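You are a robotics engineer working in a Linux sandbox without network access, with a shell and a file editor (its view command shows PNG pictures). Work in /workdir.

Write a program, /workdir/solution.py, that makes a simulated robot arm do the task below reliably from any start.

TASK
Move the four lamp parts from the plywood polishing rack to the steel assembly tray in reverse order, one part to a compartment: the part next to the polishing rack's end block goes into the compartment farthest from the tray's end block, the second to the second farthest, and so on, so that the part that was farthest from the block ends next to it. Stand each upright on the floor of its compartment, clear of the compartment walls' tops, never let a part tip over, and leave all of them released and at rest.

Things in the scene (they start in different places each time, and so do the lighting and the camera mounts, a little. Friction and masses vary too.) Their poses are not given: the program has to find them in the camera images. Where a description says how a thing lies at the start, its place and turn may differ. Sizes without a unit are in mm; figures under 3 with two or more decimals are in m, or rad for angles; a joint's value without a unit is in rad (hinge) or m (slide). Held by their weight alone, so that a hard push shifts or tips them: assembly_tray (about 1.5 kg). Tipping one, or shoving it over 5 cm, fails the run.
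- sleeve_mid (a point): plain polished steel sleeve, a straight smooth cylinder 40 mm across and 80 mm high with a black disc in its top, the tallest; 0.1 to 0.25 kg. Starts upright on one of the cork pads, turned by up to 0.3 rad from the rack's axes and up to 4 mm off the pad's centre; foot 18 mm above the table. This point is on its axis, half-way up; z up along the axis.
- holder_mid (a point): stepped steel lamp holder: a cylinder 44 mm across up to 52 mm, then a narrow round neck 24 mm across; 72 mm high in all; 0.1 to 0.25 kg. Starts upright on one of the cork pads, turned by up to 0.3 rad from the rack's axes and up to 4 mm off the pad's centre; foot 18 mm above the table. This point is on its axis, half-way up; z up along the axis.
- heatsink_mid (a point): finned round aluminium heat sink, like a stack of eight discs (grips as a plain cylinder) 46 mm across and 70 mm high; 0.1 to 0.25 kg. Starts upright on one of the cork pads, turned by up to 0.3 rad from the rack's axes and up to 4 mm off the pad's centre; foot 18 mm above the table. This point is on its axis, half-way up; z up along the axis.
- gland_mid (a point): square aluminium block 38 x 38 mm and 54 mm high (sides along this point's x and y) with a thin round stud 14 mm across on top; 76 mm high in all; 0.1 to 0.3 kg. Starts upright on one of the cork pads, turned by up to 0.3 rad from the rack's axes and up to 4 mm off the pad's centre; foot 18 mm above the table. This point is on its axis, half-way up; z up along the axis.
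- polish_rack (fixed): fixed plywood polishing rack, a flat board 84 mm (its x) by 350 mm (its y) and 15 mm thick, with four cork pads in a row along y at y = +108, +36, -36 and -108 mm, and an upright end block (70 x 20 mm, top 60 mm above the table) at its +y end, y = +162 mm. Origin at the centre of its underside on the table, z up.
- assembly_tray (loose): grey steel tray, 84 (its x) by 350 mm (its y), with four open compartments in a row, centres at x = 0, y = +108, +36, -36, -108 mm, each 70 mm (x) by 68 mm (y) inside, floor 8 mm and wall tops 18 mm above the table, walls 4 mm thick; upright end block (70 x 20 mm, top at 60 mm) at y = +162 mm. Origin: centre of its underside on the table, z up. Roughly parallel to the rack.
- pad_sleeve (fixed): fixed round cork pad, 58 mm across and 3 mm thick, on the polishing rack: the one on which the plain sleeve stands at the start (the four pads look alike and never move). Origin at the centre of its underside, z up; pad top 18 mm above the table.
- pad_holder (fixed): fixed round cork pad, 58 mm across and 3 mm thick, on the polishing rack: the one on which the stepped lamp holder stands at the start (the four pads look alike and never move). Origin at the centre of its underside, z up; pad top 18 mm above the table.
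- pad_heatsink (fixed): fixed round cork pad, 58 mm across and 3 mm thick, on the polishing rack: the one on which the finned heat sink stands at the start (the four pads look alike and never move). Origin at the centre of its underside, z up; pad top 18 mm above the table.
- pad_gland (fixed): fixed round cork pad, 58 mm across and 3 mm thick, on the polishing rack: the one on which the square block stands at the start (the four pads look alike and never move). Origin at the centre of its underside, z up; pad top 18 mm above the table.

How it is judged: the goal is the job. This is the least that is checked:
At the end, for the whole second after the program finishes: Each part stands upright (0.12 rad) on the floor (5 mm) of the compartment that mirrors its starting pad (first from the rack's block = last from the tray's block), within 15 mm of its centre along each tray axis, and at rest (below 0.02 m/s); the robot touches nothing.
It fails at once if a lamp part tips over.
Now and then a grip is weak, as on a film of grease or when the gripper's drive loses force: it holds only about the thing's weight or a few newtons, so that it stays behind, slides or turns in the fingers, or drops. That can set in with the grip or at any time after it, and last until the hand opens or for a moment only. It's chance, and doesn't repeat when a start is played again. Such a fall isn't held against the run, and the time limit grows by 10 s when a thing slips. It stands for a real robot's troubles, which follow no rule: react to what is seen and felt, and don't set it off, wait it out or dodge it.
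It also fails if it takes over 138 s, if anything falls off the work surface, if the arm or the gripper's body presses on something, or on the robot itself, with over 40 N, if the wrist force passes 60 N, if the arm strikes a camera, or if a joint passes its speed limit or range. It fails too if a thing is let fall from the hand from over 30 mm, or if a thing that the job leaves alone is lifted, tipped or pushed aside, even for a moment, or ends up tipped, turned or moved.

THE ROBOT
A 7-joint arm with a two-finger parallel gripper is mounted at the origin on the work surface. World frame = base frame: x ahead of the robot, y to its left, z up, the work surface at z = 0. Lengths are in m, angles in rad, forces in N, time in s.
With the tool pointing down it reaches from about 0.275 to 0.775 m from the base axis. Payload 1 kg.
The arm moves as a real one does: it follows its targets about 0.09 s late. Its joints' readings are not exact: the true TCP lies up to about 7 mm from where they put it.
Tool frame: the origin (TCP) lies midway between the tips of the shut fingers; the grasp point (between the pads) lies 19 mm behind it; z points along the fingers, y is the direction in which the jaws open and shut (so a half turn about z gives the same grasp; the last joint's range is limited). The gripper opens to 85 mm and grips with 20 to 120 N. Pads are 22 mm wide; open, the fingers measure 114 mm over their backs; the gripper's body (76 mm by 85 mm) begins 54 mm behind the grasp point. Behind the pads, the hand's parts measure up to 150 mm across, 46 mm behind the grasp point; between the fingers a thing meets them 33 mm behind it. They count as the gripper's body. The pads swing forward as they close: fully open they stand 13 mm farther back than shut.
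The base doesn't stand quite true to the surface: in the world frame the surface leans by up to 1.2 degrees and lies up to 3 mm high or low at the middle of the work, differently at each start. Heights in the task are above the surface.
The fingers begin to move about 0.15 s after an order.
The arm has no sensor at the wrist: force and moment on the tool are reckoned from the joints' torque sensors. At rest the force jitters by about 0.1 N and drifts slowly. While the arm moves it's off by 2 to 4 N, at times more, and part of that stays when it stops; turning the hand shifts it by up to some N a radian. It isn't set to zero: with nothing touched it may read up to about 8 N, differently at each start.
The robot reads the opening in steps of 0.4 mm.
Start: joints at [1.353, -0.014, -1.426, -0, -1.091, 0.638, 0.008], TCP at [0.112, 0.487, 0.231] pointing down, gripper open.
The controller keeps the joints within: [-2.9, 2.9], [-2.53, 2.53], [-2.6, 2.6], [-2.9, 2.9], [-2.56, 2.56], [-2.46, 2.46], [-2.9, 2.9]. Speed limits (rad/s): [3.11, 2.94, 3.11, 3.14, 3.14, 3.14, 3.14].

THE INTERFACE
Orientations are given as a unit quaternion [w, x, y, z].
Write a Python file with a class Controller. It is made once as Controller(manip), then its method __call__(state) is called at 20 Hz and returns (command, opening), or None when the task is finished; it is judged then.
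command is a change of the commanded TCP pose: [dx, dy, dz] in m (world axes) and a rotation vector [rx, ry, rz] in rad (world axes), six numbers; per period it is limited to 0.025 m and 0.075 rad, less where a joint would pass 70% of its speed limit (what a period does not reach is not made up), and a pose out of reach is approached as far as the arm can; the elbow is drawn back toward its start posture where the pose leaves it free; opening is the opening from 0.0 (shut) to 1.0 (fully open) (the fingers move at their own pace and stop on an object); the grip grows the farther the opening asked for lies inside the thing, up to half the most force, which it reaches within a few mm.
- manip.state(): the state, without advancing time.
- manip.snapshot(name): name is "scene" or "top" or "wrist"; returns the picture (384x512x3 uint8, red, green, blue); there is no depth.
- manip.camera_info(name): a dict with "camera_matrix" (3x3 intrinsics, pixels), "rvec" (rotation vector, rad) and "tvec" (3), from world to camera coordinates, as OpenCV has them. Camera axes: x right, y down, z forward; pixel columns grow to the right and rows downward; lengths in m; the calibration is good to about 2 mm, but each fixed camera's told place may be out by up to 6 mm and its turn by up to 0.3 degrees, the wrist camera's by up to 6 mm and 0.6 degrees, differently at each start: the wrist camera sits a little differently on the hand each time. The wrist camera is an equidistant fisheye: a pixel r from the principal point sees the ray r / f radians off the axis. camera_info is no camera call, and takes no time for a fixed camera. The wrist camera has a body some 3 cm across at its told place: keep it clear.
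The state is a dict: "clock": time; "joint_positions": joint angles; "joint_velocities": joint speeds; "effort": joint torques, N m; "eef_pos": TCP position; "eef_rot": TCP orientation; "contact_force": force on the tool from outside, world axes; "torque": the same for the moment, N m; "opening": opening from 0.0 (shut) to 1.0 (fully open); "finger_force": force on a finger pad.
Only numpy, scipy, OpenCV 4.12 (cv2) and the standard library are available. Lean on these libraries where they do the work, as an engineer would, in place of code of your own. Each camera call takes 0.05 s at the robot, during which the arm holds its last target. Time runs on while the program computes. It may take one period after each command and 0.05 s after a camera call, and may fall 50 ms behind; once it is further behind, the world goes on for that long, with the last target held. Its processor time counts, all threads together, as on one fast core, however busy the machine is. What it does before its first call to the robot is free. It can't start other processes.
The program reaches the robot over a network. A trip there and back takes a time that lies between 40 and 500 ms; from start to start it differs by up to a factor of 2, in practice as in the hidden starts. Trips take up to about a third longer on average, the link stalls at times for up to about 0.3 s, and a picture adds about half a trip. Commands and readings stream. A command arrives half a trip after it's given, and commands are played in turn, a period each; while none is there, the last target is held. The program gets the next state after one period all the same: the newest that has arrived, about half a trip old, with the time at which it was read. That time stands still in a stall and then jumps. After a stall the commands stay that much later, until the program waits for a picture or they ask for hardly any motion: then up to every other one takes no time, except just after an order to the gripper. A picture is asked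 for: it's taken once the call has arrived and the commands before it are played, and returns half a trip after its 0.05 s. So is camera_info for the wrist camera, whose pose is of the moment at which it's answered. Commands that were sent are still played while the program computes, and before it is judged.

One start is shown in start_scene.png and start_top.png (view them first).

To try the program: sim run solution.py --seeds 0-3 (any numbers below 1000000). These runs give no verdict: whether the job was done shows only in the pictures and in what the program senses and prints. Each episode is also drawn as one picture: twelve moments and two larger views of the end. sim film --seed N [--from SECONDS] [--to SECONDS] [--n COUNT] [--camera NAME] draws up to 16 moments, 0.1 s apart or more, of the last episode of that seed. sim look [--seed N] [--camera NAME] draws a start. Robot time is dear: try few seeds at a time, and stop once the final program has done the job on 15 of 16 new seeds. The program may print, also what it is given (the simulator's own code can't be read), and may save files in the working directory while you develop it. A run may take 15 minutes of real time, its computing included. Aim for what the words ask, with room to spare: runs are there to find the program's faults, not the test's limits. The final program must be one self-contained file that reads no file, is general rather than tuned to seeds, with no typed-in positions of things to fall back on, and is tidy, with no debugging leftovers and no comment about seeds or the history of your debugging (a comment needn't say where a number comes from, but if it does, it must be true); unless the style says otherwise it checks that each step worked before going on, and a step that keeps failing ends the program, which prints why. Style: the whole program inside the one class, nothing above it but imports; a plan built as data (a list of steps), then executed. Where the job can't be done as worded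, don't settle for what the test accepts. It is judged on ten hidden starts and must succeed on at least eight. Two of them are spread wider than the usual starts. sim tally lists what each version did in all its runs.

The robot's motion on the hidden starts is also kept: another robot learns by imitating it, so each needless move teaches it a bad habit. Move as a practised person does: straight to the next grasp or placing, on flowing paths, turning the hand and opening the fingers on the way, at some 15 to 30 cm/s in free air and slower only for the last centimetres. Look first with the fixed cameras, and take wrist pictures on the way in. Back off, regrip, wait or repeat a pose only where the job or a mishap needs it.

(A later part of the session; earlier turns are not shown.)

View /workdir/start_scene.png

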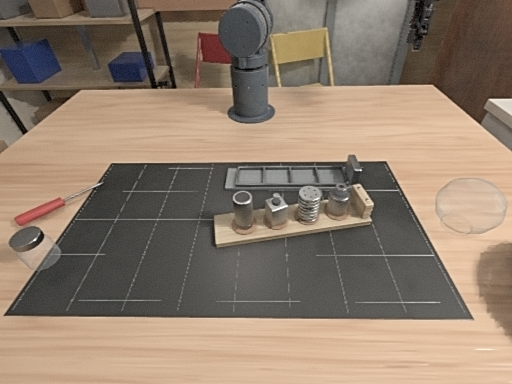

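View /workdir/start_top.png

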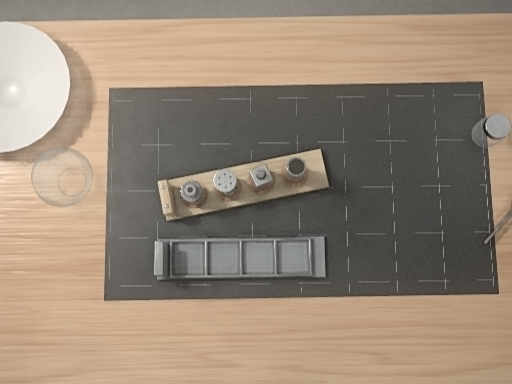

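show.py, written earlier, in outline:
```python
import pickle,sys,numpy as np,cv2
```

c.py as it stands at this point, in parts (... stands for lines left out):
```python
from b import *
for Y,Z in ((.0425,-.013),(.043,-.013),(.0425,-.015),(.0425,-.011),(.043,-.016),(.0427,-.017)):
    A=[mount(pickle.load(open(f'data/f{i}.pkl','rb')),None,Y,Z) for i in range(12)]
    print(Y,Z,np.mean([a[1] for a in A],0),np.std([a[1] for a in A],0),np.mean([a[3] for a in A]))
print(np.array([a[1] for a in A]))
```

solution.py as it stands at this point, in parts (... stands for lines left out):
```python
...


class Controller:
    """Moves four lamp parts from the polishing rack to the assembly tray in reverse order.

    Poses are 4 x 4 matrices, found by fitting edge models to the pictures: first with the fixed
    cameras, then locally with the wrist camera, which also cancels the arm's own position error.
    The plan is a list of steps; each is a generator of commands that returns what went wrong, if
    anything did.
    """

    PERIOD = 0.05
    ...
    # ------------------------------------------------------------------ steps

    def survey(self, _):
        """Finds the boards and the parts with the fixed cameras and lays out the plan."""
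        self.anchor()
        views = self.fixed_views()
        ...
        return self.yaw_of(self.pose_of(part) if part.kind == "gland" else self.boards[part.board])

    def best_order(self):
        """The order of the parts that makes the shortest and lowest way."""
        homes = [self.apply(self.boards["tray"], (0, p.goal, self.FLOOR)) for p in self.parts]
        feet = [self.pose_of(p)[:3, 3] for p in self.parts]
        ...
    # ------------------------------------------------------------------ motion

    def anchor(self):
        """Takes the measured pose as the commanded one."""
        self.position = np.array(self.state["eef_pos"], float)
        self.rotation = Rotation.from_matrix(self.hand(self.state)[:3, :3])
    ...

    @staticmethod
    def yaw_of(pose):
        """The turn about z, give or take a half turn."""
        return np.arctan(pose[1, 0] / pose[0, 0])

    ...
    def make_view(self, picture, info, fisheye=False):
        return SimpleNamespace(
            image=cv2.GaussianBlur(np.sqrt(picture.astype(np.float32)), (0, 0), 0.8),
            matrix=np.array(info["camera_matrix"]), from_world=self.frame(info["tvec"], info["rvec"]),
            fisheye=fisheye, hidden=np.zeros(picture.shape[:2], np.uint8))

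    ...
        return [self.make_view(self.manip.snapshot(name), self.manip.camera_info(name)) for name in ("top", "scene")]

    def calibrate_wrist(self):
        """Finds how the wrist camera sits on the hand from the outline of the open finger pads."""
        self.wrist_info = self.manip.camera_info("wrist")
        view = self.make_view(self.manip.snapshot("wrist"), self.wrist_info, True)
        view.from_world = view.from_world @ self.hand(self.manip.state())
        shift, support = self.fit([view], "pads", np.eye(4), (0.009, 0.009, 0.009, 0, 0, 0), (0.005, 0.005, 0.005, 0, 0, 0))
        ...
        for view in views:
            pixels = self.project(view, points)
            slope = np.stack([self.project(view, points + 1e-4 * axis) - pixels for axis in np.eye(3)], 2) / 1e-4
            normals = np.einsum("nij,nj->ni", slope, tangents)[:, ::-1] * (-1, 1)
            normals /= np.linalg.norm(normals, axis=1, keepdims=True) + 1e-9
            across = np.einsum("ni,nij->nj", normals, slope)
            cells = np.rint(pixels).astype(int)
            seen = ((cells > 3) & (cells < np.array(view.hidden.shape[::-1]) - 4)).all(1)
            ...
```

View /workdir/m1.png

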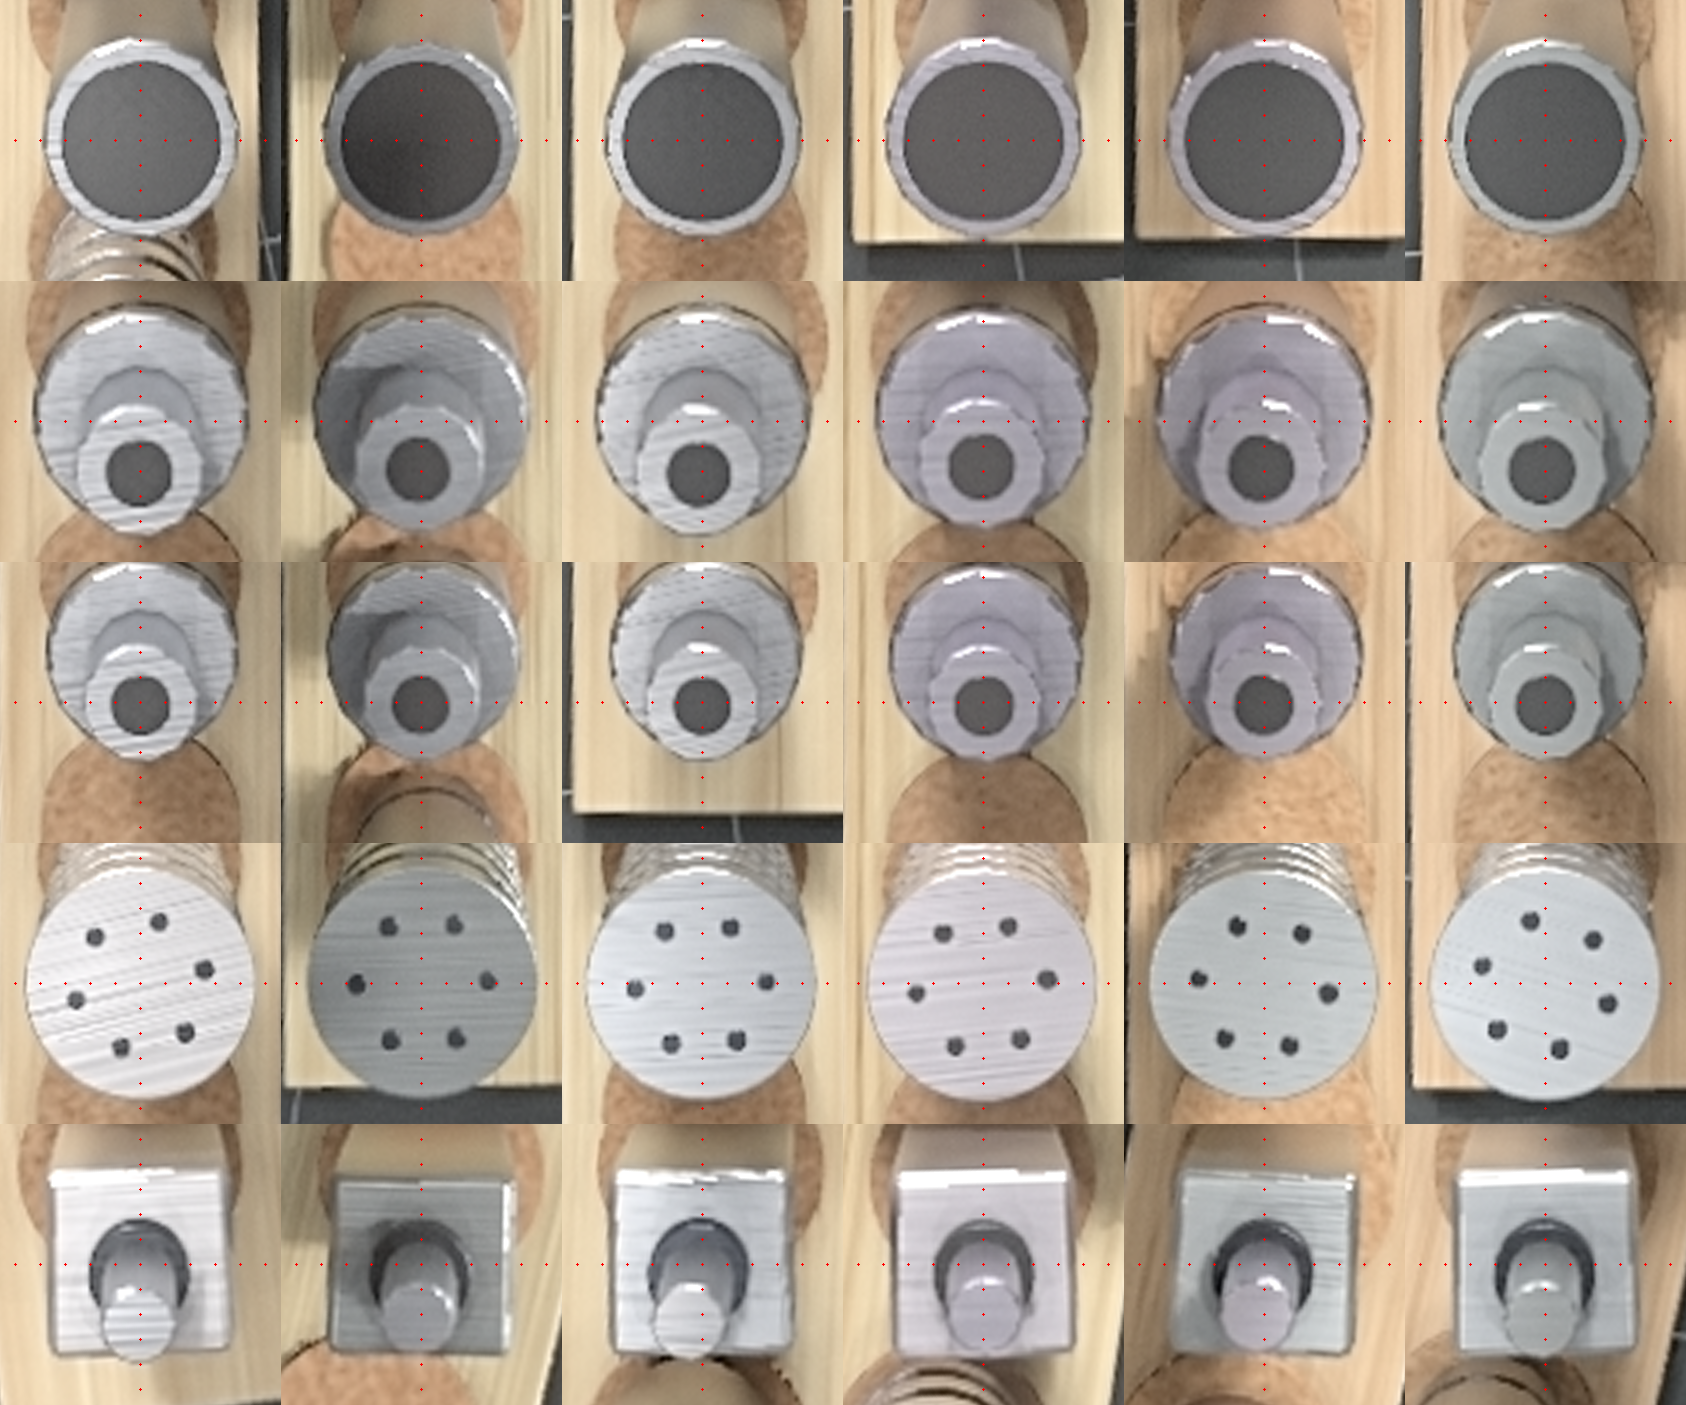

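```bash
cd /workdir; cp solution.py v1.py; cat > solution.py <<'E'
import collections
import itertools
from types import SimpleNamespace

import cv2
import numpy as np
from scipy.optimize import linear_sum_assignment
from scipy.spatial.transform import Rotation


class Controller:
    """Moves four lamp parts from the polishing rack to the assembly tray in reverse order.

    Poses are 4 x 4 matrices (a part's is at its foot), found by fitting edge models to pictures:
    first the fixed cameras', then the wrist camera's, which cancels the arm's own position error.
    The plan is a list of (step, part). Each step is a generator of commands and returns what went
    wrong, if anything did; REMEDIES then gives the steps that replace the rest of that part's.
    """

    TRANSFER = ("approach", "grasp", "lift", "carry", "set_down", "release")
    REMEDIES = {
        "rack, tray or parts not seen": ("survey",),
        "part not where expected": ("search",) + TRANSFER,
        "part not found standing": ("search",) + TRANSFER,
        "nothing in the fingers": ("search",) + TRANSFER,
        "grip disturbed": ("inspect",) + TRANSFER[3:],
        "part slipped": ("put_aside", "release"),
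        "tray not seen": TRANSFER[3:],
        "part caught above the floor": TRANSFER[2:],
        "part not in its compartment": TRANSFER[1:],
    }
    MAX_REPEATS = 4

    SLOTS = (0.108, 0.036, -0.036, -0.108)      # pads and compartments along their board's y
    BOARD = np.array([0.042, 0.175])            # half the size of rack and tray
    RACK_TOP, PAD_TOP, FLOOR, WALL_TOP, BLOCK_TOP = 0.015, 0.018, 0.008, 0.018, 0.06
    KINDS = {                                   # spin: how far round its turn is searched for
        "sleeve": dict(width=0.040, height=0.080, radius=0.020, spin=0.0),
        "holder": dict(width=0.044, height=0.072, radius=0.022, spin=0.0),
        "heatsink": dict(width=0.046, height=0.070, radius=0.023, spin=0.5),
        "gland": dict(width=0.038, height=0.076, radius=0.027, spin=0.4),
    }

    PERIOD = 0.05
    SPAN = 0.085                                # the gripper's full opening
    DOWN = Rotation.from_matrix([[0, 1, 0], [1, 0, 0], [0, 0, -1]])     # tool down, jaws along x
    GRIP_DEPTH = 0.045                          # TCP below the top of a gripped part
    CLEARANCE = 0.014                           # a carried foot above what it passes over
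    FIRM_FORCE = 54.0                           # a sound grip reads about 60 N
    FREE_SPEED, CARRY_SPEED, TOUCH_SPEED, ACCEL, TURN_RATE = 0.27, 0.2, 0.022, 0.7, 0.9
    SEEN = 0.3                                  # least edge support of a fit that is believed

    def __init__(self, manip):
        self.manip = manip
        self.models = self.edge_models()
        self.boards, self.parts = {}, []
        self.opening = 1.0
        self.plan = [("survey", None)]
        self.commands = self.execute()

    def __call__(self, state):
        self.state = state
        command = next(self.commands, None)
        return None if command is None else (command, self.opening)

    def execute(self):
        mishaps = collections.Counter()
        while self.plan:
            step, part = self.plan.pop(0)
            problem = yield from getattr(self, step)(part)
            if problem:
                where = f"{step} {part.kind}" if part else step
                mishaps[where, problem] += 1
                if mishaps[where, problem] > self.MAX_REPEATS:
                    print(f"giving up, {where} keeps failing: {problem}")
                    return
                print(f"{self.state['clock']:.1f} s, {where}: {problem}")
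                self.plan = [(s, part) for s in self.REMEDIES[problem]] + [s for s in self.plan if s[1] is not part]
        print("all four parts stand in their compartments")

    def trace(self, *a, **k):
        pass

    # ---------------------------------------------------------------- steps

    def survey(self, _):
        """Finds the boards and the parts with the fixed cameras and lays out the plan."""
        self.anchor()
        views = [self.make_view(self.manip.snapshot(n), self.manip.camera_info(n)) for n in ("top", "scene")]
        self.calibrate_wrist()
        supports = []
        for name, guess in zip(("rack", "tray"), self.find_boards(views[0])):
            fits = [self.fit(views[0], name, guess @ self.frame(turn=turn), (0.006, 0.02, 0, 0, 0, 0.03),
                             (0.005, 0.005, 0.002, 0.004, 0.004, 0.02)) for turn in (0, np.pi)]
            blocks = [sum(self.fit(v, "block", pose, (0.006, 0.006, 0, 0, 0, 0))[1] for v in views) for pose, _ in fits]
            self.boards[name], support = fits[np.argmax(blocks)]
            supports.append(support)
            self.trace("block", name, blocks, support)

        kinds = list(self.KINDS)
        pads = [self.boards["rack"] @ self.frame((0, y, self.PAD_TOP)) for y in self.SLOTS]
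        fits = [[[self.fit(v, kind, pad, (0.008, 0.008, 0, 0, 0, self.KINDS[kind]["spin"])) for v in views]
                 for kind in kinds] for pad in pads]
        match = np.array([[[support for _, support in both] for both in row] for row in fits]).mean(2)
        self.parts = []
        for slot, k in zip(*linear_sum_assignment(match, maximize=True)):
            part = SimpleNamespace(kind=kinds[k], **self.KINDS[kinds[k]], goal=self.SLOTS[-1 - slot], grip=None)
            self.seat(part, "rack", fits[slot][k][0][0])
            self.parts.append(part)
            supports.append(match[slot, k])
        self.trace("parts", [p.kind for p in self.parts], match)
        if min(supports) < self.SEEN:
            yield from self.wait(1)
            return "rack, tray or parts not seen"
        self.plan = [(step, part) for part in self.best_order() for step in self.TRANSFER] + [("withdraw", None)]

    def approach(self, part):
        """Goes over the part, turning and opening on the way, and measures it from there."""
        yield from self.hover(self.pose_of(part)[:3, 3], self.grasp_yaw(part), part.width + 0.028)
        view = self.wrist_view()
        self.refit_board(view, part.board)
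        if not self.refit_part(view, part):
            return "part not where expected"

    def grasp(self, part):
        goal = self.apply(self.pose_of(part), (0, 0, part.height - self.GRIP_DEPTH))
        over = np.r_[goal[:2], max(self.position[2] - 0.012, goal[2])]
        yield from self.move([over, goal], self.grasp_yaw(part), ease=(0.0, 0.05))
        yield from self.set_fingers(part.width - 0.012)
        self.trace("grip", self.gap(), self.state["finger_force"], self.state["eef_pos"] - goal)
        if abs(self.gap() - part.width) > 0.005:
            return "nothing in the fingers"
        part.grip = np.linalg.inv(self.hand()) @ self.pose_of(part)
        part.grip[1, 3] = 0                     # the jaws centre the part
        part.slide = 0.0

    def lift(self, part):
        """Raises the part to its carrying height and sees that it has come along."""
        foot = self.pose_of(part)[:3, 3]
        height = self.best_route(part, foot)[1][0, 2]
        problem = yield from self.move([self.tcp_for(part, np.r_[foot[:2], height])], watch=lambda: self.feel_grip(part))
        if problem:
            return problem
        yield from self.wait(1)
        return self.check_grip(self.wrist_view(), part)

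    def carry(self, part):
        """Takes the part to the tray's side, where both the tray and the grip are looked at."""
        path = self.rounded(self.best_route(part, self.pose_of(part)[:3, 3])[1])
        outside = np.flatnonzero(self.beyond("tray", path) > part.radius + 0.008)
        if len(outside) and np.linalg.norm(path[outside[-1]] - path[0]) > 0.015:
            problem = yield from self.move(self.tcp_for(part, path[:outside[-1] + 1]), self.yaw_of(self.boards["tray"]),
                                           self.CARRY_SPEED, blend=0, watch=self.carry_watch(part))
            if problem:
                return problem
        yield from self.settle()
        view = self.wrist_view()
        tray_seen = self.refit_board(view, "tray")
        return self.check_grip(view, part) or (None if tray_seen else "tray not seen")

    def set_down(self, part):
        """Swings the part into its compartment and lowers it until the floor is felt."""
        foot, home = self.pose_of(part)[:3, 3], self.home_of(part)
        inside = np.linalg.norm((foot - home)[:2]) < 0.005
        corners = [np.r_[home[:2], foot[2]]] if inside else list(self.best_route(part, foot)[1][1:])
        carrying, touching = self.carry_watch(part), self.force_watch([2], 7.0)
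        event = yield from self.move(
            self.tcp_for(part, corners + [home - (0, 0, 0.007)]), self.yaw_of(self.boards["tray"]), self.CARRY_SPEED,
            blend=0.03, ease=(0.01, self.TOUCH_SPEED), watch=lambda: "touch" if touching() else carrying())
        height = self.pose_of(part)[2, 3] - home[2]
        self.trace("floor", event, height, self.position - self.state["eef_pos"])
        if event == "touch":
            yield self.step_to(np.r_[self.position[:2], self.state["eef_pos"][2]], self.rotation)
            return "part caught above the floor" if height > 0.005 else None
        return event if height > 0.002 else None

    def release(self, part):
        """Lets go and sees where the part stands."""
        pose = self.pose_of(part)
        yield from self.set_fingers(part.width + 0.028)
        self.stand(part, pose)
        view = self.wrist_view()
        if not self.refit_part(view, part):
            return "part not where expected"
        offset = self.pose_of(part)[:3, 3] - self.home_of(part)
        self.trace("placed", offset)
        if np.abs(offset @ self.boards["tray"][:3, :2]).max() > 0.011:
            return "part not in its compartment"

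    def withdraw(self, _):
        yield from self.move([np.r_[self.position[:2], self.safe_height() + 0.01]])
        yield from self.settle()

    def inspect(self, part):
        """Comes to rest and sees whether the part is still held as it was."""
        yield from self.settle()
        return self.check_grip(self.wrist_view(), part)

    def put_aside(self, part):
        """Stands a badly held part on the nearest flat place, to be gripped afresh."""
        foot = self.pose_of(part)[:3, 3]
        spot = self.flat_spot(part, foot)
        self.trace("aside", spot - foot)
        if np.linalg.norm((spot - foot)[:2]) > 0.003:
            skim = self.apply(self.boards["tray"], (0, 0, self.WALL_TOP + 0.003))[2]
            if 0 < foot[2] - skim < 2 * self.CLEARANCE:     # a deeper hold keeps it upright over an edge
                if (yield from self.press_down(self.tcp_for(part, np.r_[foot[:2], skim])[2])):
                    yield from self.move([self.position + (0, 0, 0.004)])
            yield from self.move([np.r_[self.tcp_for(part, spot)[:2], self.position[2]]], speed=0.06,
                                 watch=self.force_watch([0, 1], 12.0))
        yield from self.press_down(self.tcp_for(part, spot)[2])

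    def search(self, part):
        """Rises and looks for a part round the place where it was last."""
        last = self.pose_of(part)
        yield from self.set_fingers(self.SPAN)
        self.stand(part, last)
        yield from self.hover(last[:3, 3], self.yaw_of(self.boards[part.board]), self.SPAN, 0.03)
        view = self.wrist_view()
        self.refit_board(view, part.board)
        others = [self.pose_of(p)[:3, 3] for p in self.parts if p is not part]
        found = []
        for shift in itertools.product(np.arange(-2, 3) * 0.03, repeat=2):
            self.stand(part, self.nudge(last, np.r_[shift, 0, 0, 0, 0]))
            pose, support = self.fit(view, part.kind, self.pose_of(part), (0.016, 0.016, 0, 0, 0, 1.5 * part.spin), step=2.5)
            if min(np.linalg.norm((pose[:3, 3] - other)[:2]) for other in others) > 0.035:
                found.append((pose, support))
        pose, support = max(found, key=lambda fit: fit[1])
        self.trace("search", (pose - last)[:3, 3], support, view=view, model=part.kind, pose=pose)
        self.stand(part, pose if support > self.SEEN else last)
        if support <= self.SEEN:
            return "part not found standing"

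    # ---------------------------------------------------------------- checks on the grip

    def feel_grip(self, part):
        if self.gap() < part.width - 0.005:
            return "nothing in the fingers"
        if self.state["finger_force"] < self.FIRM_FORCE:
            return "grip disturbed"

    def force_watch(self, axes, limit):
        """A test for a force that has changed by more than the limit within half a second."""
        recent = collections.deque([self.state["contact_force"]], 10)

        def jumped():
            recent.append(self.state["contact_force"])
            return np.linalg.norm((recent[-1] - np.median(recent, axis=0))[axes]) > limit
        return jumped

    def carry_watch(self, part):
        knocked = self.force_watch([0, 1, 2], 9.0)
        return lambda: self.feel_grip(part) or ("grip disturbed" if knocked() else None)

    def check_grip(self, view, part):
        """Measures how far the part has slid down the fingers; a little is allowed for."""
        felt = self.feel_grip(part)
        if felt:
            return "part slipped" if felt == "grip disturbed" else felt
        in_hand = SimpleNamespace(**{**vars(view), "from_world": self.camera_from_hand})
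        grip, support = self.fit(in_hand, part.kind, self.nudge(part.grip, np.array([0, 0, 0.014, 0, 0, 0])),
                                 (0, 0.002, 0.02, 0, 0, part.spin / 4), (0.0003, 0.002, 0.02, 0, 0, part.spin / 4), bias=0)
        slide = grip[2, 3] - part.grip[2, 3]
        self.trace("in hand", part.kind, (grip - part.grip)[:3, 3], support, view=in_hand, model=part.kind, pose=grip)
        if support < self.SEEN or abs(part.slide + slide) > 0.006:
            return "part slipped"
        if slide > 0.002:
            part.grip[2, 3] += slide
            part.slide += slide

    # ---------------------------------------------------------------- where things are

    def pose_of(self, part):
        return self.boards[part.board] @ part.seat if part.grip is None else self.hand() @ part.grip

    def home_of(self, part):
        return self.apply(self.boards["tray"], (0, part.goal, self.FLOOR))

    def tcp_for(self, part, feet):
        """Where the TCP is when the held part's foot is at the given place or places."""
        return np.array(feet) - self.rotation.apply(part.grip[:3, 3])

    def seat(self, part, board, pose):
        part.grip, part.board, part.seat = None, board, np.linalg.inv(self.boards[board]) @ pose

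    def stand(self, part, pose):
        """Takes the part to stand upright on whatever lies under the pose."""
        board = min(self.boards, key=lambda name: self.beyond(name, pose[:3, 3]))
        local = np.linalg.inv(self.boards[board]) @ pose
        level = {"rack": self.PAD_TOP, "tray": self.FLOOR}[board] if self.beyond(board, pose[:3, 3]) < 0 else 0.0
        self.seat(part, board, self.boards[board] @ self.frame((*local[:2, 3], level), turn=self.yaw_of(local)))

    def beyond(self, board, points):
        """How far points lie outside a board's outline, seen from above; negative inside."""
        local = self.apply(np.linalg.inv(self.boards[board]), points)[..., :2]
        return (np.abs(local) - self.BOARD).max(-1)

    def safe_height(self):
        """The TCP's height at which the empty hand passes over everything."""
        return max(self.apply(b, (0, y, 0.108))[2] for b in self.boards.values() for y in self.SLOTS)

    def grasp_yaw(self, part):
        """Jaws across the row, and square on to the block's faces."""
        yaw = self.yaw_of(self.boards[part.board])
        if part.kind == "gland":
            yaw += (self.yaw_of(part.seat) + np.pi / 4) % (np.pi / 2) - np.pi / 4
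        return yaw

    # ---------------------------------------------------------------- routes

    def best_order(self):
        """The order of the parts that makes the shortest and lowest way."""
        feet = [self.pose_of(p)[:3, 3] for p in self.parts]
        homes = [self.home_of(p) for p in self.parts]
        carries = {}

        def cost(order):
            total, at = 0.0, self.position
            for n, i in enumerate(order):
                done = frozenset(order[:n])
                if (i, done) not in carries:
                    places = [homes[j] if j in done else feet[j] for j in range(len(feet))]
                    carries[i, done] = self.best_route(self.parts[i], feet[i], places)[0]
                total += np.linalg.norm((feet[i] - at)[:2]) + carries[i, done]
                at = homes[i]
            return total

        return [self.parts[i] for i in min(itertools.permutations(range(len(feet))), key=cost)]

    def room(self, part, feet, places=None):
        """The side gaps between the hand, with the part's foot at each given place, and the other
        parts (at their places) and end blocks; and the heights of their tops."""
        places = places or [self.pose_of(p)[:3, 3] for p in self.parts]
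        posts = [(*at[:2], at[2] + p.height, p.radius) for p, at in zip(self.parts, places) if p is not part]
        posts = np.array(posts + [(*top, 0.012) for board in self.boards.values() for top in
                                  self.apply(board, [(x, 0.162, self.BLOCK_TOP) for x in (-0.027, 0, 0.027)])])
        axes = self.frame(turn=np.mean([self.yaw_of(board) for board in self.boards.values()]))[:2, :2]
        offsets = (feet[..., :2] @ axes)[..., None, :] - posts[:, :2] @ axes
        gaps = np.hypot((np.abs(offsets[..., 0]) - 0.02).clip(0), offsets[..., 1]) - posts[:, 3] - 0.024
        return gaps, posts[:, 2]

    def best_route(self, part, start, places=None):
        """(cost, corners) of the foot's way to above its compartment: low, sideways out of one row
        and into the other, where there is room; otherwise over what is in the way."""
        rack, tray, end = self.boards["rack"], self.boards["tray"], self.home_of(part)
        out, into = (b[:3, 0] * np.sign(b[:3, 0] @ (tray - rack)[:3, 3]) for b in (rack, tray))
        legs = np.array([0, 0.04, 0.06, 0.08, 0.1, 0.125])
        a, b = (g.reshape(-1, 1) for g in np.meshgrid(np.r_[legs, -0.07] if self.beyond("tray", start) < 0 else legs, legs))
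        corners = np.stack([start + 0 * a, start + a * out, end - b * into, end + 0 * b], 1)
        corners[..., 2] = end[2]
        paths = self.rounded(corners)
        gaps, tops = self.room(part, paths, places)
        wanted = (np.minimum(gaps[0, 0], gaps[0, -1]) - 0.004).clip(None, 0.016)
        low = max(self.apply(board, (0, y, self.WALL_TOP))[2] for board in (rack, tray) for y in self.SLOTS)
        heights = np.where(gaps.min(1) < wanted, tops, low).max(1)
        over_edges = sum(self.beyond(name, paths[:, 1:]) < part.radius for name in self.boards)
        costs = (np.linalg.norm(np.diff(paths, axis=1), axis=2) * (1 + 0.5 * over_edges)).sum(1) + 6 * (heights - low)
        best = costs.argmin()
        corners[best, :, 2] = heights[best] + self.CLEARANCE
        return costs[best], corners[best]

    def flat_spot(self, part, foot):
        """The nearest place where the part can stand: on a pad, in a compartment or on the table."""
        spots, costs = [], []
        for name, level in (("rack", self.PAD_TOP), ("tray", self.FLOOR)):
            for y in self.SLOTS:
                spots.append(self.apply(self.boards[name], (0, y, level)))
                costs.append(-0.025 if (name, y) == ("tray", part.goal) else 0.0)
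        board = self.boards[min(self.boards, key=lambda name: self.beyond(name, foot))]
        under = self.apply(np.linalg.inv(board), foot) * (1, 1, 0)
        table = self.apply(board, under + [(x, y, 0) for x, y in itertools.product(np.arange(-16, 17) * 0.005, repeat=2)])
        table = table[np.minimum(self.beyond("rack", table), self.beyond("tray", table)) > part.radius + 0.002]
        spots = np.vstack([spots, table])
        costs = np.r_[costs, np.zeros(len(table))] + np.linalg.norm((spots - foot)[:, :2], axis=1)
        return spots[(costs + (self.room(part, spots)[0].min(1) < 0.004)).argmin()]

    # ---------------------------------------------------------------- motion

    def anchor(self):
        """Takes the measured pose as the commanded one."""
        self.position = self.hand()[:3, 3]
        self.rotation = Rotation.from_matrix(self.hand()[:3, :3])

    def step_to(self, position, rotation):
        command = np.r_[position - self.position, (rotation * self.rotation.inv()).as_rotvec()]
        self.position, self.rotation = np.array(position), rotation
        return command

    def wait(self, periods):
        for _ in range(periods):
            yield np.zeros(6)

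    def settle(self):
        """Waits for the arm to catch up; if it has stopped short, goes on from where it is."""
        began = self.state["clock"]
        while self.state["clock"] - began < 0.8:
            yield np.zeros(6)
            if np.linalg.norm(self.state["eef_pos"] - self.position) < 0.004:
                return
        self.anchor()

    def gap(self):
        return self.state["opening"] * self.SPAN

    def set_fingers(self, gap):
        """Orders a gap and waits until the fingers have reached it or come to rest on something."""
        self.opening = gap / self.SPAN
        began, pressing = self.state["clock"], 0
        closing = gap < self.gap()
        while abs(self.gap() - gap) > 0.003 and pressing < 2 and self.state["clock"] - began < 1.0:
            yield np.zeros(6)
            pressing += closing and self.state["finger_force"] > 30

    def hover(self, place, yaw, gap, extra=0.0):
        """Takes the empty hand up out of a row, across, and to rest above the place."""
        over = np.r_[place[:2], self.safe_height() + extra]
        if np.linalg.norm((over - self.position)[:2]) < 0.02:
            corners = [np.r_[self.position[:2], over[2]], over]
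        elif self.position[2] < over[2] + 0.02:
            corners = [np.r_[self.position[:2], over[2] + 0.015], over + (0, 0, 0.006)]
        else:
            corners = [over + (0, 0, 0.06), over + (0, 0, 0.008)]
        yield from self.move(corners, yaw, gap=gap, ease=(0.0, 0.06))
        yield from self.settle()

    def press_down(self, height):
        """Lowers the TCP slowly to the height, or until something is touched; says which."""
        touched = yield from self.move([np.r_[self.position[:2], height]], speed=self.TOUCH_SPEED,
                                       watch=self.force_watch([2], 7.0))
        if touched:
            yield self.step_to(np.r_[self.position[:2], self.state["eef_pos"][2]], self.rotation)
        return touched

    @staticmethod
    def rounded(corners, blend=0.03):
        """Points along one or many polylines, with the corners rounded off."""
        legs = np.diff(corners, axis=-2)
        cuts = legs * np.minimum(0.5, blend / (np.linalg.norm(legs, axis=-1, keepdims=True) + 1e-9))
        u = np.linspace(0, 1, 10)[:, None]
        pieces, at = [], corners[..., :1, :]
        for i in range(1, legs.shape[-2]):
            curve = corners[..., i, None, :] - (1 - u) ** 2 * cuts[..., i - 1, None, :] + u ** 2 * cuts[..., i, None, :]
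            pieces += [at + u * (curve[..., :1, :] - at), curve]
            at = curve[..., -1:, :]
        return np.concatenate(pieces + [at + u * (corners[..., -1:, :] - at)], axis=-2)

    def trajectory(self, path, speed, turn, ease):
        """Positions along the path, one a period, and the shares of the way that they lie at.
        With ease = (length, speed) the last length is covered at that speed, after slowing gently."""
        along = np.r_[0, np.cumsum(np.linalg.norm(np.diff(path, axis=0), axis=1) + 1e-6)]
        s = np.linspace(0, along[-1], max(12, int(along[-1] / 0.0015)))
        path = np.column_stack([np.interp(s, along, c) for c in path.T])
        bend = np.linalg.norm(np.gradient(np.gradient(path, s, axis=0), s, axis=0), axis=1)
        limit = np.sqrt(self.ACCEL / (bend + 1e-6)).clip(0, min(speed, self.TURN_RATE * s[-1] / (1.5 * turn + 1e-6)))
        if ease:
            limit = np.minimum(limit, ease[1] + 6 * (s[-1] - ease[0] - s).clip(0))
        limit[[0, -1]] = 0
        speeds = np.sqrt((limit ** 2 + 2 * self.ACCEL * np.abs(s[:, None] - s)).min(1))
        times = np.r_[0, np.cumsum(2 * np.diff(s) / (speeds[1:] + speeds[:-1]))]
        reached = np.interp(np.linspace(0, times[-1], int(times[-1] / self.PERIOD) + 2), times, s)
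        reached = np.convolve(np.r_[reached, reached[-1]], (0.5, 0.5), "valid")
        return np.column_stack([np.interp(reached, s, c) for c in path.T]), reached / s[-1]

    def move(self, corners, yaw=None, speed=FREE_SPEED, blend=0.03, ease=None, gap=None, watch=None):
        """Goes by the corners, turning the hand to the yaw and setting the fingers on the way.
        Stops at once with whatever the watch reports."""
        points = [self.position]
        for corner, last in zip(corners, [False] * (len(corners) - 1) + [True]):
            if last or np.linalg.norm(corner - points[-1]) > 0.002:
                points.append(corner)
        path = self.rounded(np.array(points), blend) if blend else np.array(points)
        first = self.rotation
        turn = np.zeros(3) if yaw is None else self.turn_to(yaw, path[-1])
        for position, share in zip(*self.trajectory(path, speed, np.linalg.norm(turn), ease)):
            if gap and share > 0.5:
                self.opening = gap / self.SPAN
            yield self.step_to(position, Rotation.from_rotvec(turn * share ** 2 * (3 - 2 * share)) * first)
            event = watch and watch()
            if event:
                return event

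    def turn_to(self, yaw, place):
        """The turn that points the hand down at the yaw, as far as the last joint allows there."""
        turn = (Rotation.from_rotvec((0, 0, yaw)) * self.DOWN * self.rotation.inv()).as_rotvec()
        joint = (self.state["joint_positions"][-1] + np.arctan2(place[1], place[0])
                 - np.arctan2(self.position[1], self.position[0]))
        turn[2] = np.clip(turn[2], joint - 2.84, joint + 2.84)
        return turn

    # ---------------------------------------------------------------- geometry

    @staticmethod
    def frame(position=(0, 0, 0), rotvec=None, turn=0.0):
        pose = np.eye(4)
        pose[:3, :3] = cv2.Rodrigues(np.array((0, 0, turn) if rotvec is None else rotvec, float))[0]
        pose[:3, 3] = np.ravel(position)
        return pose

    @staticmethod
    def apply(pose, points):
        return np.asarray(points) @ pose[:3, :3].T + pose[:3, 3]

    @staticmethod
    def yaw_of(pose):
        """The turn about z, give or take a half turn."""
        return np.arctan(pose[1, 0] / pose[0, 0])

    def nudge(self, pose, change):
        """The pose shifted by change[:3] and turned about its own origin by change[3:]."""
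        moved = self.frame(rotvec=change[3:]) @ pose
        moved[:3, 3] = pose[:3, 3] + change[:3]
        return moved

    def hand(self):
        return self.frame(self.state["eef_pos"], Rotation.from_quat(self.state["eef_rot"], scalar_first=True).as_rotvec())

    def edge_models(self):
        """Each thing's edges in its own frame, as rows of (point, tangent, shade). The shade says
        whether the inside of the outline looks lighter (1) or darker (-1) than the outside, or either (0)."""
        def line(a, b, step, shade=0):
            a, b = np.array(a, float), np.array(b, float)
            length = np.linalg.norm(b - a)
            points = np.linspace(a, b, max(3, round(length / step)) + 2)[1:-1]
            return np.c_[points, np.tile(np.r_[(b - a) / length, shade], (len(points), 1))]

        def rect(x, y, z, shade, middle=0.0, step=0.006):
            c = [(x, middle + y, z), (-x, middle + y, z), (-x, middle - y, z), (x, middle - y, z)]
            return np.vstack([line(c[i - 1], c[i], step, shade) for i in range(4)])

        def circle(r, z, shade, n, x=0.0, y=0.0):
            a = np.arange(n) * 2 * np.pi / n
            return np.c_[x + r * np.cos(a), y + r * np.sin(a), 0 * a + z, -np.sin(a), np.cos(a), 0 * a, 0 * a + shade]

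        block = rect(0.0343, 0.0093, self.BLOCK_TOP - 0.0007, 1, 0.162, 0.004)
        models = {
            "block": [block],
            "rack": [block, rect(*self.BOARD, self.RACK_TOP, 1)]
                    + [circle(0.029, self.PAD_TOP, -1, 36, y=y) for y in self.SLOTS],
            "tray": [block, rect(*self.BOARD, self.FLOOR, 1), rect(0.039, 0.146, self.WALL_TOP, 1)]
                    + [rect(0.035, 0.034, self.WALL_TOP, -1, y) for y in self.SLOTS],
            "sleeve": [circle(0.0193, 0.0793, 0, 24), circle(0.0157, 0.08, -1, 40)],
            "holder": [circle(0.0213, 0.051, 0, 28), circle(0.0113, 0.0713, 0, 16), circle(0.006, 0.072, -1, 24)],
            "heatsink": [circle(0.023, 0.07, 0, 32)] + [circle(0.0018, 0.07, -1, 6, 0.013 * np.cos(a), 0.013 * np.sin(a))
                                                        for a in np.arange(6) * np.pi / 3],
            "gland": [rect(0.0182, 0.0182, 0.0533, 0, step=0.004), circle(0.0098, 0.055, -1, 24),
                      circle(0.0066, 0.0755, 0, 10)],
            "fingers": [line(a, b, 0.001) for y in (-self.SPAN / 2, self.SPAN / 2) for a, b in (
                ((-0.008, y, -0.014), (0.008, y, -0.014)), ((-0.011, y, -0.017), (-0.011, y, -0.038)))],
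        }
        return {name: np.vstack(edges) for name, edges in models.items()}

    # ---------------------------------------------------------------- vision

    def make_view(self, picture, info, fisheye=False):
        """A picture with its camera, and the gradients of its brightness and its redness."""
        colour = cv2.GaussianBlur(np.sqrt(picture.astype(np.float32)), (0, 0), 0.8)
        tones = cv2.transform(colour, np.array([[0.58, 0.58, 0.58], [1.0, 0, -1.0]], np.float32))
        gradients = cv2.merge([cv2.Sobel(tones, -1, dx, 1 - dx, ksize=3, scale=1 / 8) for dx in (1, 0)])
        return SimpleNamespace(colour=colour, gradients=gradients, hidden=np.zeros(picture.shape[:2], np.uint8),
                               matrix=np.array(info["camera_matrix"]), fisheye=fisheye,
                               from_world=self.frame(info["tvec"], info["rvec"]))

    def calibrate_wrist(self):
        """Finds how the wrist camera sits on the hand from the outline of the open finger pads."""
        self.wrist_info = self.manip.camera_info("wrist")
        view = self.make_view(self.manip.snapshot("wrist"), self.wrist_info, True)
        view.from_world = view.from_world @ self.hand()
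        shift, support = self.fit(view, "fingers", np.eye(4), (0.009, 0.009, 0.009, 0, 0, 0))
        self.trace("mount", shift[:3, 3], support)
        self.camera_from_hand = view.from_world @ shift if support > self.SEEN else view.from_world

    def wrist_view(self):
        """A wrist picture, with what the gripper's body hides marked."""
        view = self.make_view(self.manip.snapshot("wrist"), self.wrist_info, True)
        self.state = self.manip.state()
        view.from_world = self.camera_from_hand @ np.linalg.inv(self.hand())
        palm = [(x, y, z) for x, z in ((0.012, -0.077), (0, -0.11)) for y in (-0.07, 0, 0.07)]
        return self.without(view, [self.apply(self.hand(), palm)])

    def finger_solids(self):
        """Points round each finger and its links."""
        y, tip = self.gap() / 2, -0.013 * self.state["opening"] ** 2
        finger = [(x, y + dy, tip + dz) for x in (-0.011, 0.012) for dy, dz in
                  ((-0.001, 0), (0.009, 0), (-0.001, -0.04), (0.016, -0.04))]
        links = [(0.02, y, tip - 0.04), (0.016, y + 0.04, tip - 0.04), (0.02, y / 2, -0.085), (0, 0.1, -0.11)]
        return [self.apply(self.hand(), np.array(solid) * (1, side, 1)) for solid in (finger, links) for side in (-1, 1)]

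    def without(self, view, solids):
        """The view with what lies behind the convex solids marked as hidden."""
        hidden = view.hidden.copy()
        for points in solids:
            cv2.fillConvexPoly(hidden, cv2.convexHull(self.project(view, points).astype(np.int32)), 1)
        return SimpleNamespace(**{**vars(view), "hidden": hidden})

    def project(self, view, points):
        c = self.apply(view.from_world, points).astype(np.float32)
        r = np.sqrt(c[..., 0] ** 2 + c[..., 1] ** 2) + 1e-9
        scale = np.arctan2(r, c[..., 2]) / r if view.fisheye else 1 / c[..., 2]
        return np.stack([c[..., i] * scale * float(view.matrix[i, i]) + float(view.matrix[i, 2]) for i in (0, 1)], -1)

    def find_boards(self, top):
        """Rough poses of rack and tray: the best wood-coloured and the best grey outline of their size."""
        rgb = top.colour ** 2
        source = cv2.merge([np.log(rgb.mean(2) + 20), (rgb[..., 0] - rgb[..., 2]) / (rgb[..., 0] + rgb[..., 2] + 20)])
        cell, size = 0.0035, 300                # a board measures 24 x 100 cells
        best = [(-1.0, None)] * 2

        def at(image, i=0, j=0):
            return image[52 + j:size - 52 + j, 14 + i:size - 14 + i]

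        for yaw in np.arange(-0.9, 0.91, 0.03):
            plane = self.frame((0.525, 0, 0.012), turn=yaw) @ self.frame((-cell * size / 2, -cell * size / 2, 0))
            warp = top.matrix @ (top.from_world @ plane)[:3, [0, 1, 3]] * (cell, cell, 1)
            grey, warmth = cv2.split(cv2.warpPerspective(source, warp, (size, size), borderMode=cv2.BORDER_REPLICATE,
                                                         flags=cv2.INTER_LINEAR | cv2.WARP_INVERSE_MAP))
            side = np.abs(cv2.blur(cv2.Sobel(grey, -1, 1, 0, ksize=1).clip(-0.3, 0.3), (1, 49)))
            end = np.abs(cv2.blur(cv2.Sobel(grey, -1, 0, 1, ksize=1).clip(-0.3, 0.3), (19, 1)))
            outline = ((at(side, -12, -25) + at(side, -12, 25)) * (at(side, 12, -25) + at(side, 12, 25))
                       * np.sqrt(at(end, 0, -50) * at(end, 0, 50)))
            wooden = (at(cv2.blur(warmth, (21, 95))) / 0.04 - 1).clip(0, 1)
            for n, score in enumerate((outline * wooden, outline * (1 - wooden))):
                _, peak, _, (i, j) = cv2.minMaxLoc(score)
                if peak > best[n][0]:
                    best[n] = (peak, plane @ self.frame(((i + 14) * cell, (j + 52) * cell, -0.012)))
        return [pose for _, pose in best]

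    def visible_edges(self, view, model, pose):
        """The model's points that the view shows: place, pixel, outward normal in the picture, shade,
        and how far a change of pose moves each along that normal."""
        edges = self.models[model]
        points = self.apply(pose, edges[:, :3])
        pixels = self.project(view, points)
        cells = np.rint(pixels).astype(int)
        seen = ((cells > 3) & (cells < np.array(view.hidden.shape[::-1]) - 4)).all(1)
        seen[seen] = view.hidden[cells[seen, 1], cells[seen, 0]] == 0
        edges, points, pixels = edges[seen], points[seen], pixels[seen]
        slope = np.stack([self.project(view, points + 1e-3 * axis) - pixels for axis in np.eye(3)], 2) / 1e-3
        normals = np.einsum("nij,nj->ni", slope, edges[:, 3:6] @ pose[:3, :3].T)[:, ::-1] * (-1, 1)
        normals /= np.linalg.norm(normals, axis=1, keepdims=True) + 1e-9
        across = np.einsum("ni,nij->nj", normals, slope)
        return (points, pixels, normals.astype(np.float32), edges[:, 6].astype(np.float32),
                np.c_[across, np.cross(points - pose[:3, 3], across)])

    @staticmethod
    def edge_strength(view, pixels, normals, shades):
        """From 0 to 1, how much the picture has such edges at each row of pixels."""
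        g = cv2.remap(view.gradients, pixels.astype(np.float32), None, cv2.INTER_LINEAR)
        bright, red = (g[..., i] * normals[:, 0] + g[..., i + 2] * normals[:, 1] for i in (0, 1))
        strength = np.sqrt(bright ** 2 + red ** 2) * np.where(bright * shades > 0, np.float32(0.15), np.float32(1))
        return strength / (strength + 0.8)

    def fit(self, view, model, pose, spans, sigmas=None, step=1.5, bias=0.02):
        """Fits a model to a view: a grid search, in steps of so many pixels, over shifts and turns
        within the spans, biased towards the given pose; then robust Gauss-Newton steps with the
        sigmas as a prior. Returns the pose and its edge support, from 0 to 1."""
        points, _, normals, shades, jacobian = self.visible_edges(view, model, pose)
        if len(points) < 12:
            return pose, 0.0
        counts = np.ceil(np.array(spans) * np.sqrt(2 * (jacobian ** 2).mean(0)) / step).astype(int)
        grid = np.stack(np.meshgrid(*[np.linspace(-s, s, 2 * n + 1) for s, n in zip(spans, counts)]), -1).reshape(-1, 6)
        some = slice(None, None, 1 + len(points) // 100)
        scores = []
        for chunk in np.array_split(grid, 1 + len(grid) // 1000):
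            turned = (points[some] - pose[:3, 3]) @ Rotation.from_rotvec(-chunk[:, 3:]).as_matrix()
            pixels = self.project(view, turned + (pose[:3, 3] + chunk[:, None, :3]))
            scores.append(self.edge_strength(view, pixels, normals[some], shades[some]).mean(1))
        remoteness = ((grid / np.maximum(spans, 1e-7)) ** 2).sum(1)
        pose = self.nudge(pose, grid[(np.concatenate(scores) - bias * remoteness).argmax()])

        prior = np.diag(np.maximum(np.array(spans) / 2 if sigmas is None else sigmas, 1e-7) ** -2.0)
        offsets, total = np.arange(-8, 9)[:, None] / 2, np.zeros(6)
        for width in (2.0, 1.5, 1.0, 1.0):
            _, pixels, normals, shades, jacobian = self.visible_edges(view, model, pose)
            if len(pixels) < 12:
                return pose, 0.0
            strength = self.edge_strength(view, pixels + offsets[..., None] * normals, normals, shades)
            left, middle, right = strength[:-2], strength[1:-1], strength[2:]
            peaks = offsets[1:-1] + 0.25 * ((left - right) / np.minimum(left - 2 * middle + right, -1e-6)).clip(-1, 1)
            weights = ((middle >= left) & (middle > right)) * middle * np.exp(-0.5 * (peaks / width) ** 2)
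            pick = weights.argmax(0), np.arange(len(pixels))
            weighted = jacobian.T * weights[pick] / 2
            change = np.linalg.solve(weighted @ jacobian + prior, weighted @ peaks[pick] - prior @ total)
            total += change
            pose = self.nudge(pose, change)
        return pose, weights[pick].mean()

    def refit_part(self, view, part):
        """Fits a standing part in a wrist picture; says whether it was seen."""
        old = self.pose_of(part)
        pose, support = self.fit(view, part.kind, old, (0.008, 0.008, 0, 0, 0, part.spin / 2), step=2.0)
        self.trace("part", part.kind, (pose - old)[:3, 3], support, view=view, model=part.kind, pose=pose)
        if support > self.SEEN:
            self.seat(part, part.board, pose)
        return support > self.SEEN

    def refit_board(self, view, name):
        """Fits a board in a wrist picture, leaving out what fingers and parts hide; says whether it was seen."""
        ring = np.array([(np.cos(a), np.sin(a), z) for a in np.arange(12) * np.pi / 6 for z in (0, 1)])
        view = self.without(view, self.finger_solids() + [
            self.apply(self.pose_of(p), ring * (p.width / 2, p.width / 2, p.height)) for p in self.parts])
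        old = self.boards[name]
        for spans in ((0.014, 0.014, 0.012, 0, 0, 0), (0.04, 0.034, 0, 0, 0, 0.15)):
            pose = self.fit(view, name, old, spans, (0.005,) * 3 + (0.004, 0.004, 0.01), step=2.5)[0]
            pose, support = self.fit(view, name, pose, (0.004, 0.004, 0.004, 0, 0, 0), (0.005,) * 3 + (0.004, 0.004, 0.01))
            self.trace("board", name, (pose - old)[:3, 3], support, view=view, model=name, pose=pose)
            if support > 0.4:
                self.boards[name] = pose
                if name == "rack":              # the rack is fixed, so its shift is the arm's error
                    self.boards["tray"] = self.nudge(self.boards["tray"], np.r_[(pose - old)[:3, 3], 0, 0, 0])
                return True
        return False
E
cat > off.py <<'E'
# offline: survey on recorded fixed pictures, and refits on recorded wrist pictures
import time,pickle,sys
from show import *
from solution import Controller
class M:
    def __init__(s,d): s.d=d
    def snapshot(s,n): return s.d[n]
    def camera_info(s,n): return s.d[n+'_info']
    def state(s): return s.d['state']
np.set_printoptions(precision=2)
for i in range(12):
    d=pickle.load(open(f'data/f{i}.pkl','rb'));c=Controller(M(d));c.state=d['state'];o=[]
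    def tr(*a,**k):
        if a[0]=='parts':
            import itertools
            S=a[2];tot=sorted([S[range(4),p].sum() for p in itertools.permutations(range(4))]);o.append(f"{a[1]} {np.array([S[j,list(c.KINDS).index(k)] for j,k in enumerate(a[1])])} m{tot[-1]-tot[-2]:.2f}")
        elif a[0]=='block': o.append(f"{np.array(a[2])} {a[3]:.2f}")
        else: o.append(f"{a[1]*1e3} {a[2]:.2f}")
    c.trace=tr;t=time.process_time();list(c.survey(None));print(i,*o,round(time.process_time()-t,2))
    places=[c.pose_of(p)[:3,3] for p in c.parts];r=[]
    for st,p in c.plan[:-1:6]:
        j=c.parts.index(p);co,k=c.best_route(p,places[j],places);places[j]=c.home_of(p);r.append((j,round(k[0,2]*1e3),round(np.linalg.norm((k[1]-k[0]))*1e3),round(np.linalg.norm((k[3]-k[2]))*1e3)))
    print('    ',r)
E
OPENBLAS_NUM_THREADS=1 python3 off.py
```

```text
0 [-4.14  1.82 -2.73] 0.82 [0.98 0.53] 0.61 [1.42 1.  ] 0.55 ['sleeve', 'heatsink', 'holder', 'gland'] [0.57 0.43 0.57 0.56] m0.39 0.2
     [(3, 34, 80, 0), (0, 34, 0, 40), (2, 34, 80, 40), (1, 34, 40, 40)]
1 [-3.32 -4.08 -1.78] 0.82 [1.35 0.63] 0.65 [0.99 0.56] 0.63 ['holder', 'sleeve', 'gland', 'heatsink'] [0.45 0.53 0.39 0.47] m0.16 0.19
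     [(3, 32, 80, 0), (2, 32, 60, 0), (0, 32, 0, 0), (1, 32, 0, 40)]
2 [-5.35  0.72  0.  ] 0.79 [0.98 0.58] 0.63 [1.41 0.71] 0.53 ['heatsink', 'sleeve', 'gland', 'holder'] [0.48 0.53 0.57 0.57] m0.37 0.19
     [(3, 34, 100, 0), (2, 34, 80, 0), (1, 34, 80, 0), (0, 34, 40, 0)]
3 [-0.57  0.2  -3.29] 0.84 [1.51 0.58] 0.61 [1.34 0.72] 0.60 ['sleeve', 'gland', 'holder', 'heatsink'] [0.61 0.57 0.61 0.53] m0.46 0.19
     [(1, 34, 40, 0), (2, 34, 60, 0), (3, 34, 0, 40), (0, 34, 0, 80)]
4 [-0.21  0.1   4.09] 0.77 [1.33 0.59] 0.59 [1.37 0.71] 0.58 ['gland', 'heatsink', 'holder', 'sleeve'] [0.54 0.49 0.56 0.56] m0.38 0.2
     [(3, 33, 40, 0), (2, 33, 0, 60), (1, 33, 0, 80), (0, 33, 0, 80)]
5 [3.18 1.28 1.88] 0.80 [1.35 0.55] 0.54 [1.34 0.64] 0.60 ['heatsink', 'gland', 'holder', 'sleeve'] [0.54 0.59 0.6  0.57] m0.40 0.2
     [(0, 32, 80, 0), (2, 32, 40, 0), (1, 32, 0, 40), (3, 32, 0, 60)]
6 [-1.12  1.73 -5.05] 0.81 [1.3  0.62] 0.59 [1.5  0.65] 0.58 ['sleeve', 'holder', 'gland', 'heatsink'] [0.62 0.55 0.55 0.48] m0.38 0.2
     [(0, 34, 40, 0), (2, 34, 40, 0), (1, 34, 125, 60), (3, 34, 60, 80)]
7 [-1.12 -1.69 -2.13] 0.85 [1.44 0.59] 0.56 [1.16 0.79] 0.61 ['holder', 'gland', 'sleeve', 'heatsink'] [0.53 0.54 0.59 0.57] m0.39 0.2
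     [(0, 34, 80, 40), (3, 34, 0, 0), (1, 34, 60, 0), (2, 34, 0, 40)]
8 [-2.29 -2.3  -1.71] 0.80 [1.27 0.61] 0.60 [1.33 0.31] 0.63 ['sleeve', 'holder', 'heatsink', 'gland'] [0.63 0.55 0.47 0.51] m0.35 0.2
     [(0, 34, 80, 60), (3, 34, 0, 80), (2, 34, 40, 60), (1, 34, 60, 60)]
9 [-1.14  2.31 -2.16] 0.77 [1.52 0.77] 0.60 [1.11 0.79] 0.63 ['sleeve', 'heatsink', 'gland', 'holder'] [0.63 0.54 0.56 0.6 ] m0.44 0.2
     [(0, 33, 60, 60), (3, 33, 60, 60), (1, 33, 60, 60), (2, 33, 0, 0)]
10 [-4.5  -3.73  1.98] 0.85 [1.36 0.6 ] 0.59 [1.38 0.71] 0.58 ['gland', 'holder', 'sleeve', 'heatsink'] [0.55 0.52 0.53 0.49] m0.38 0.2
     [(1, 33, 40, 0), (2, 33, 125, 0), (3, 33, 0, 40), (0, 33, 0, 80)]
11 [-5.76  1.61  1.18] 0.81 [1.38 0.62] 0.60 [1.49 0.68] 0.62 ['gland', 'sleeve', 'heatsink', 'holder'] [0.53 0.58 0.51 0.61] m0.41 0.2
     [(3, 33, 80, 0), (0, 33, 60, 0), (2, 33, 40, 0), (1, 33, 0, 40)]
```

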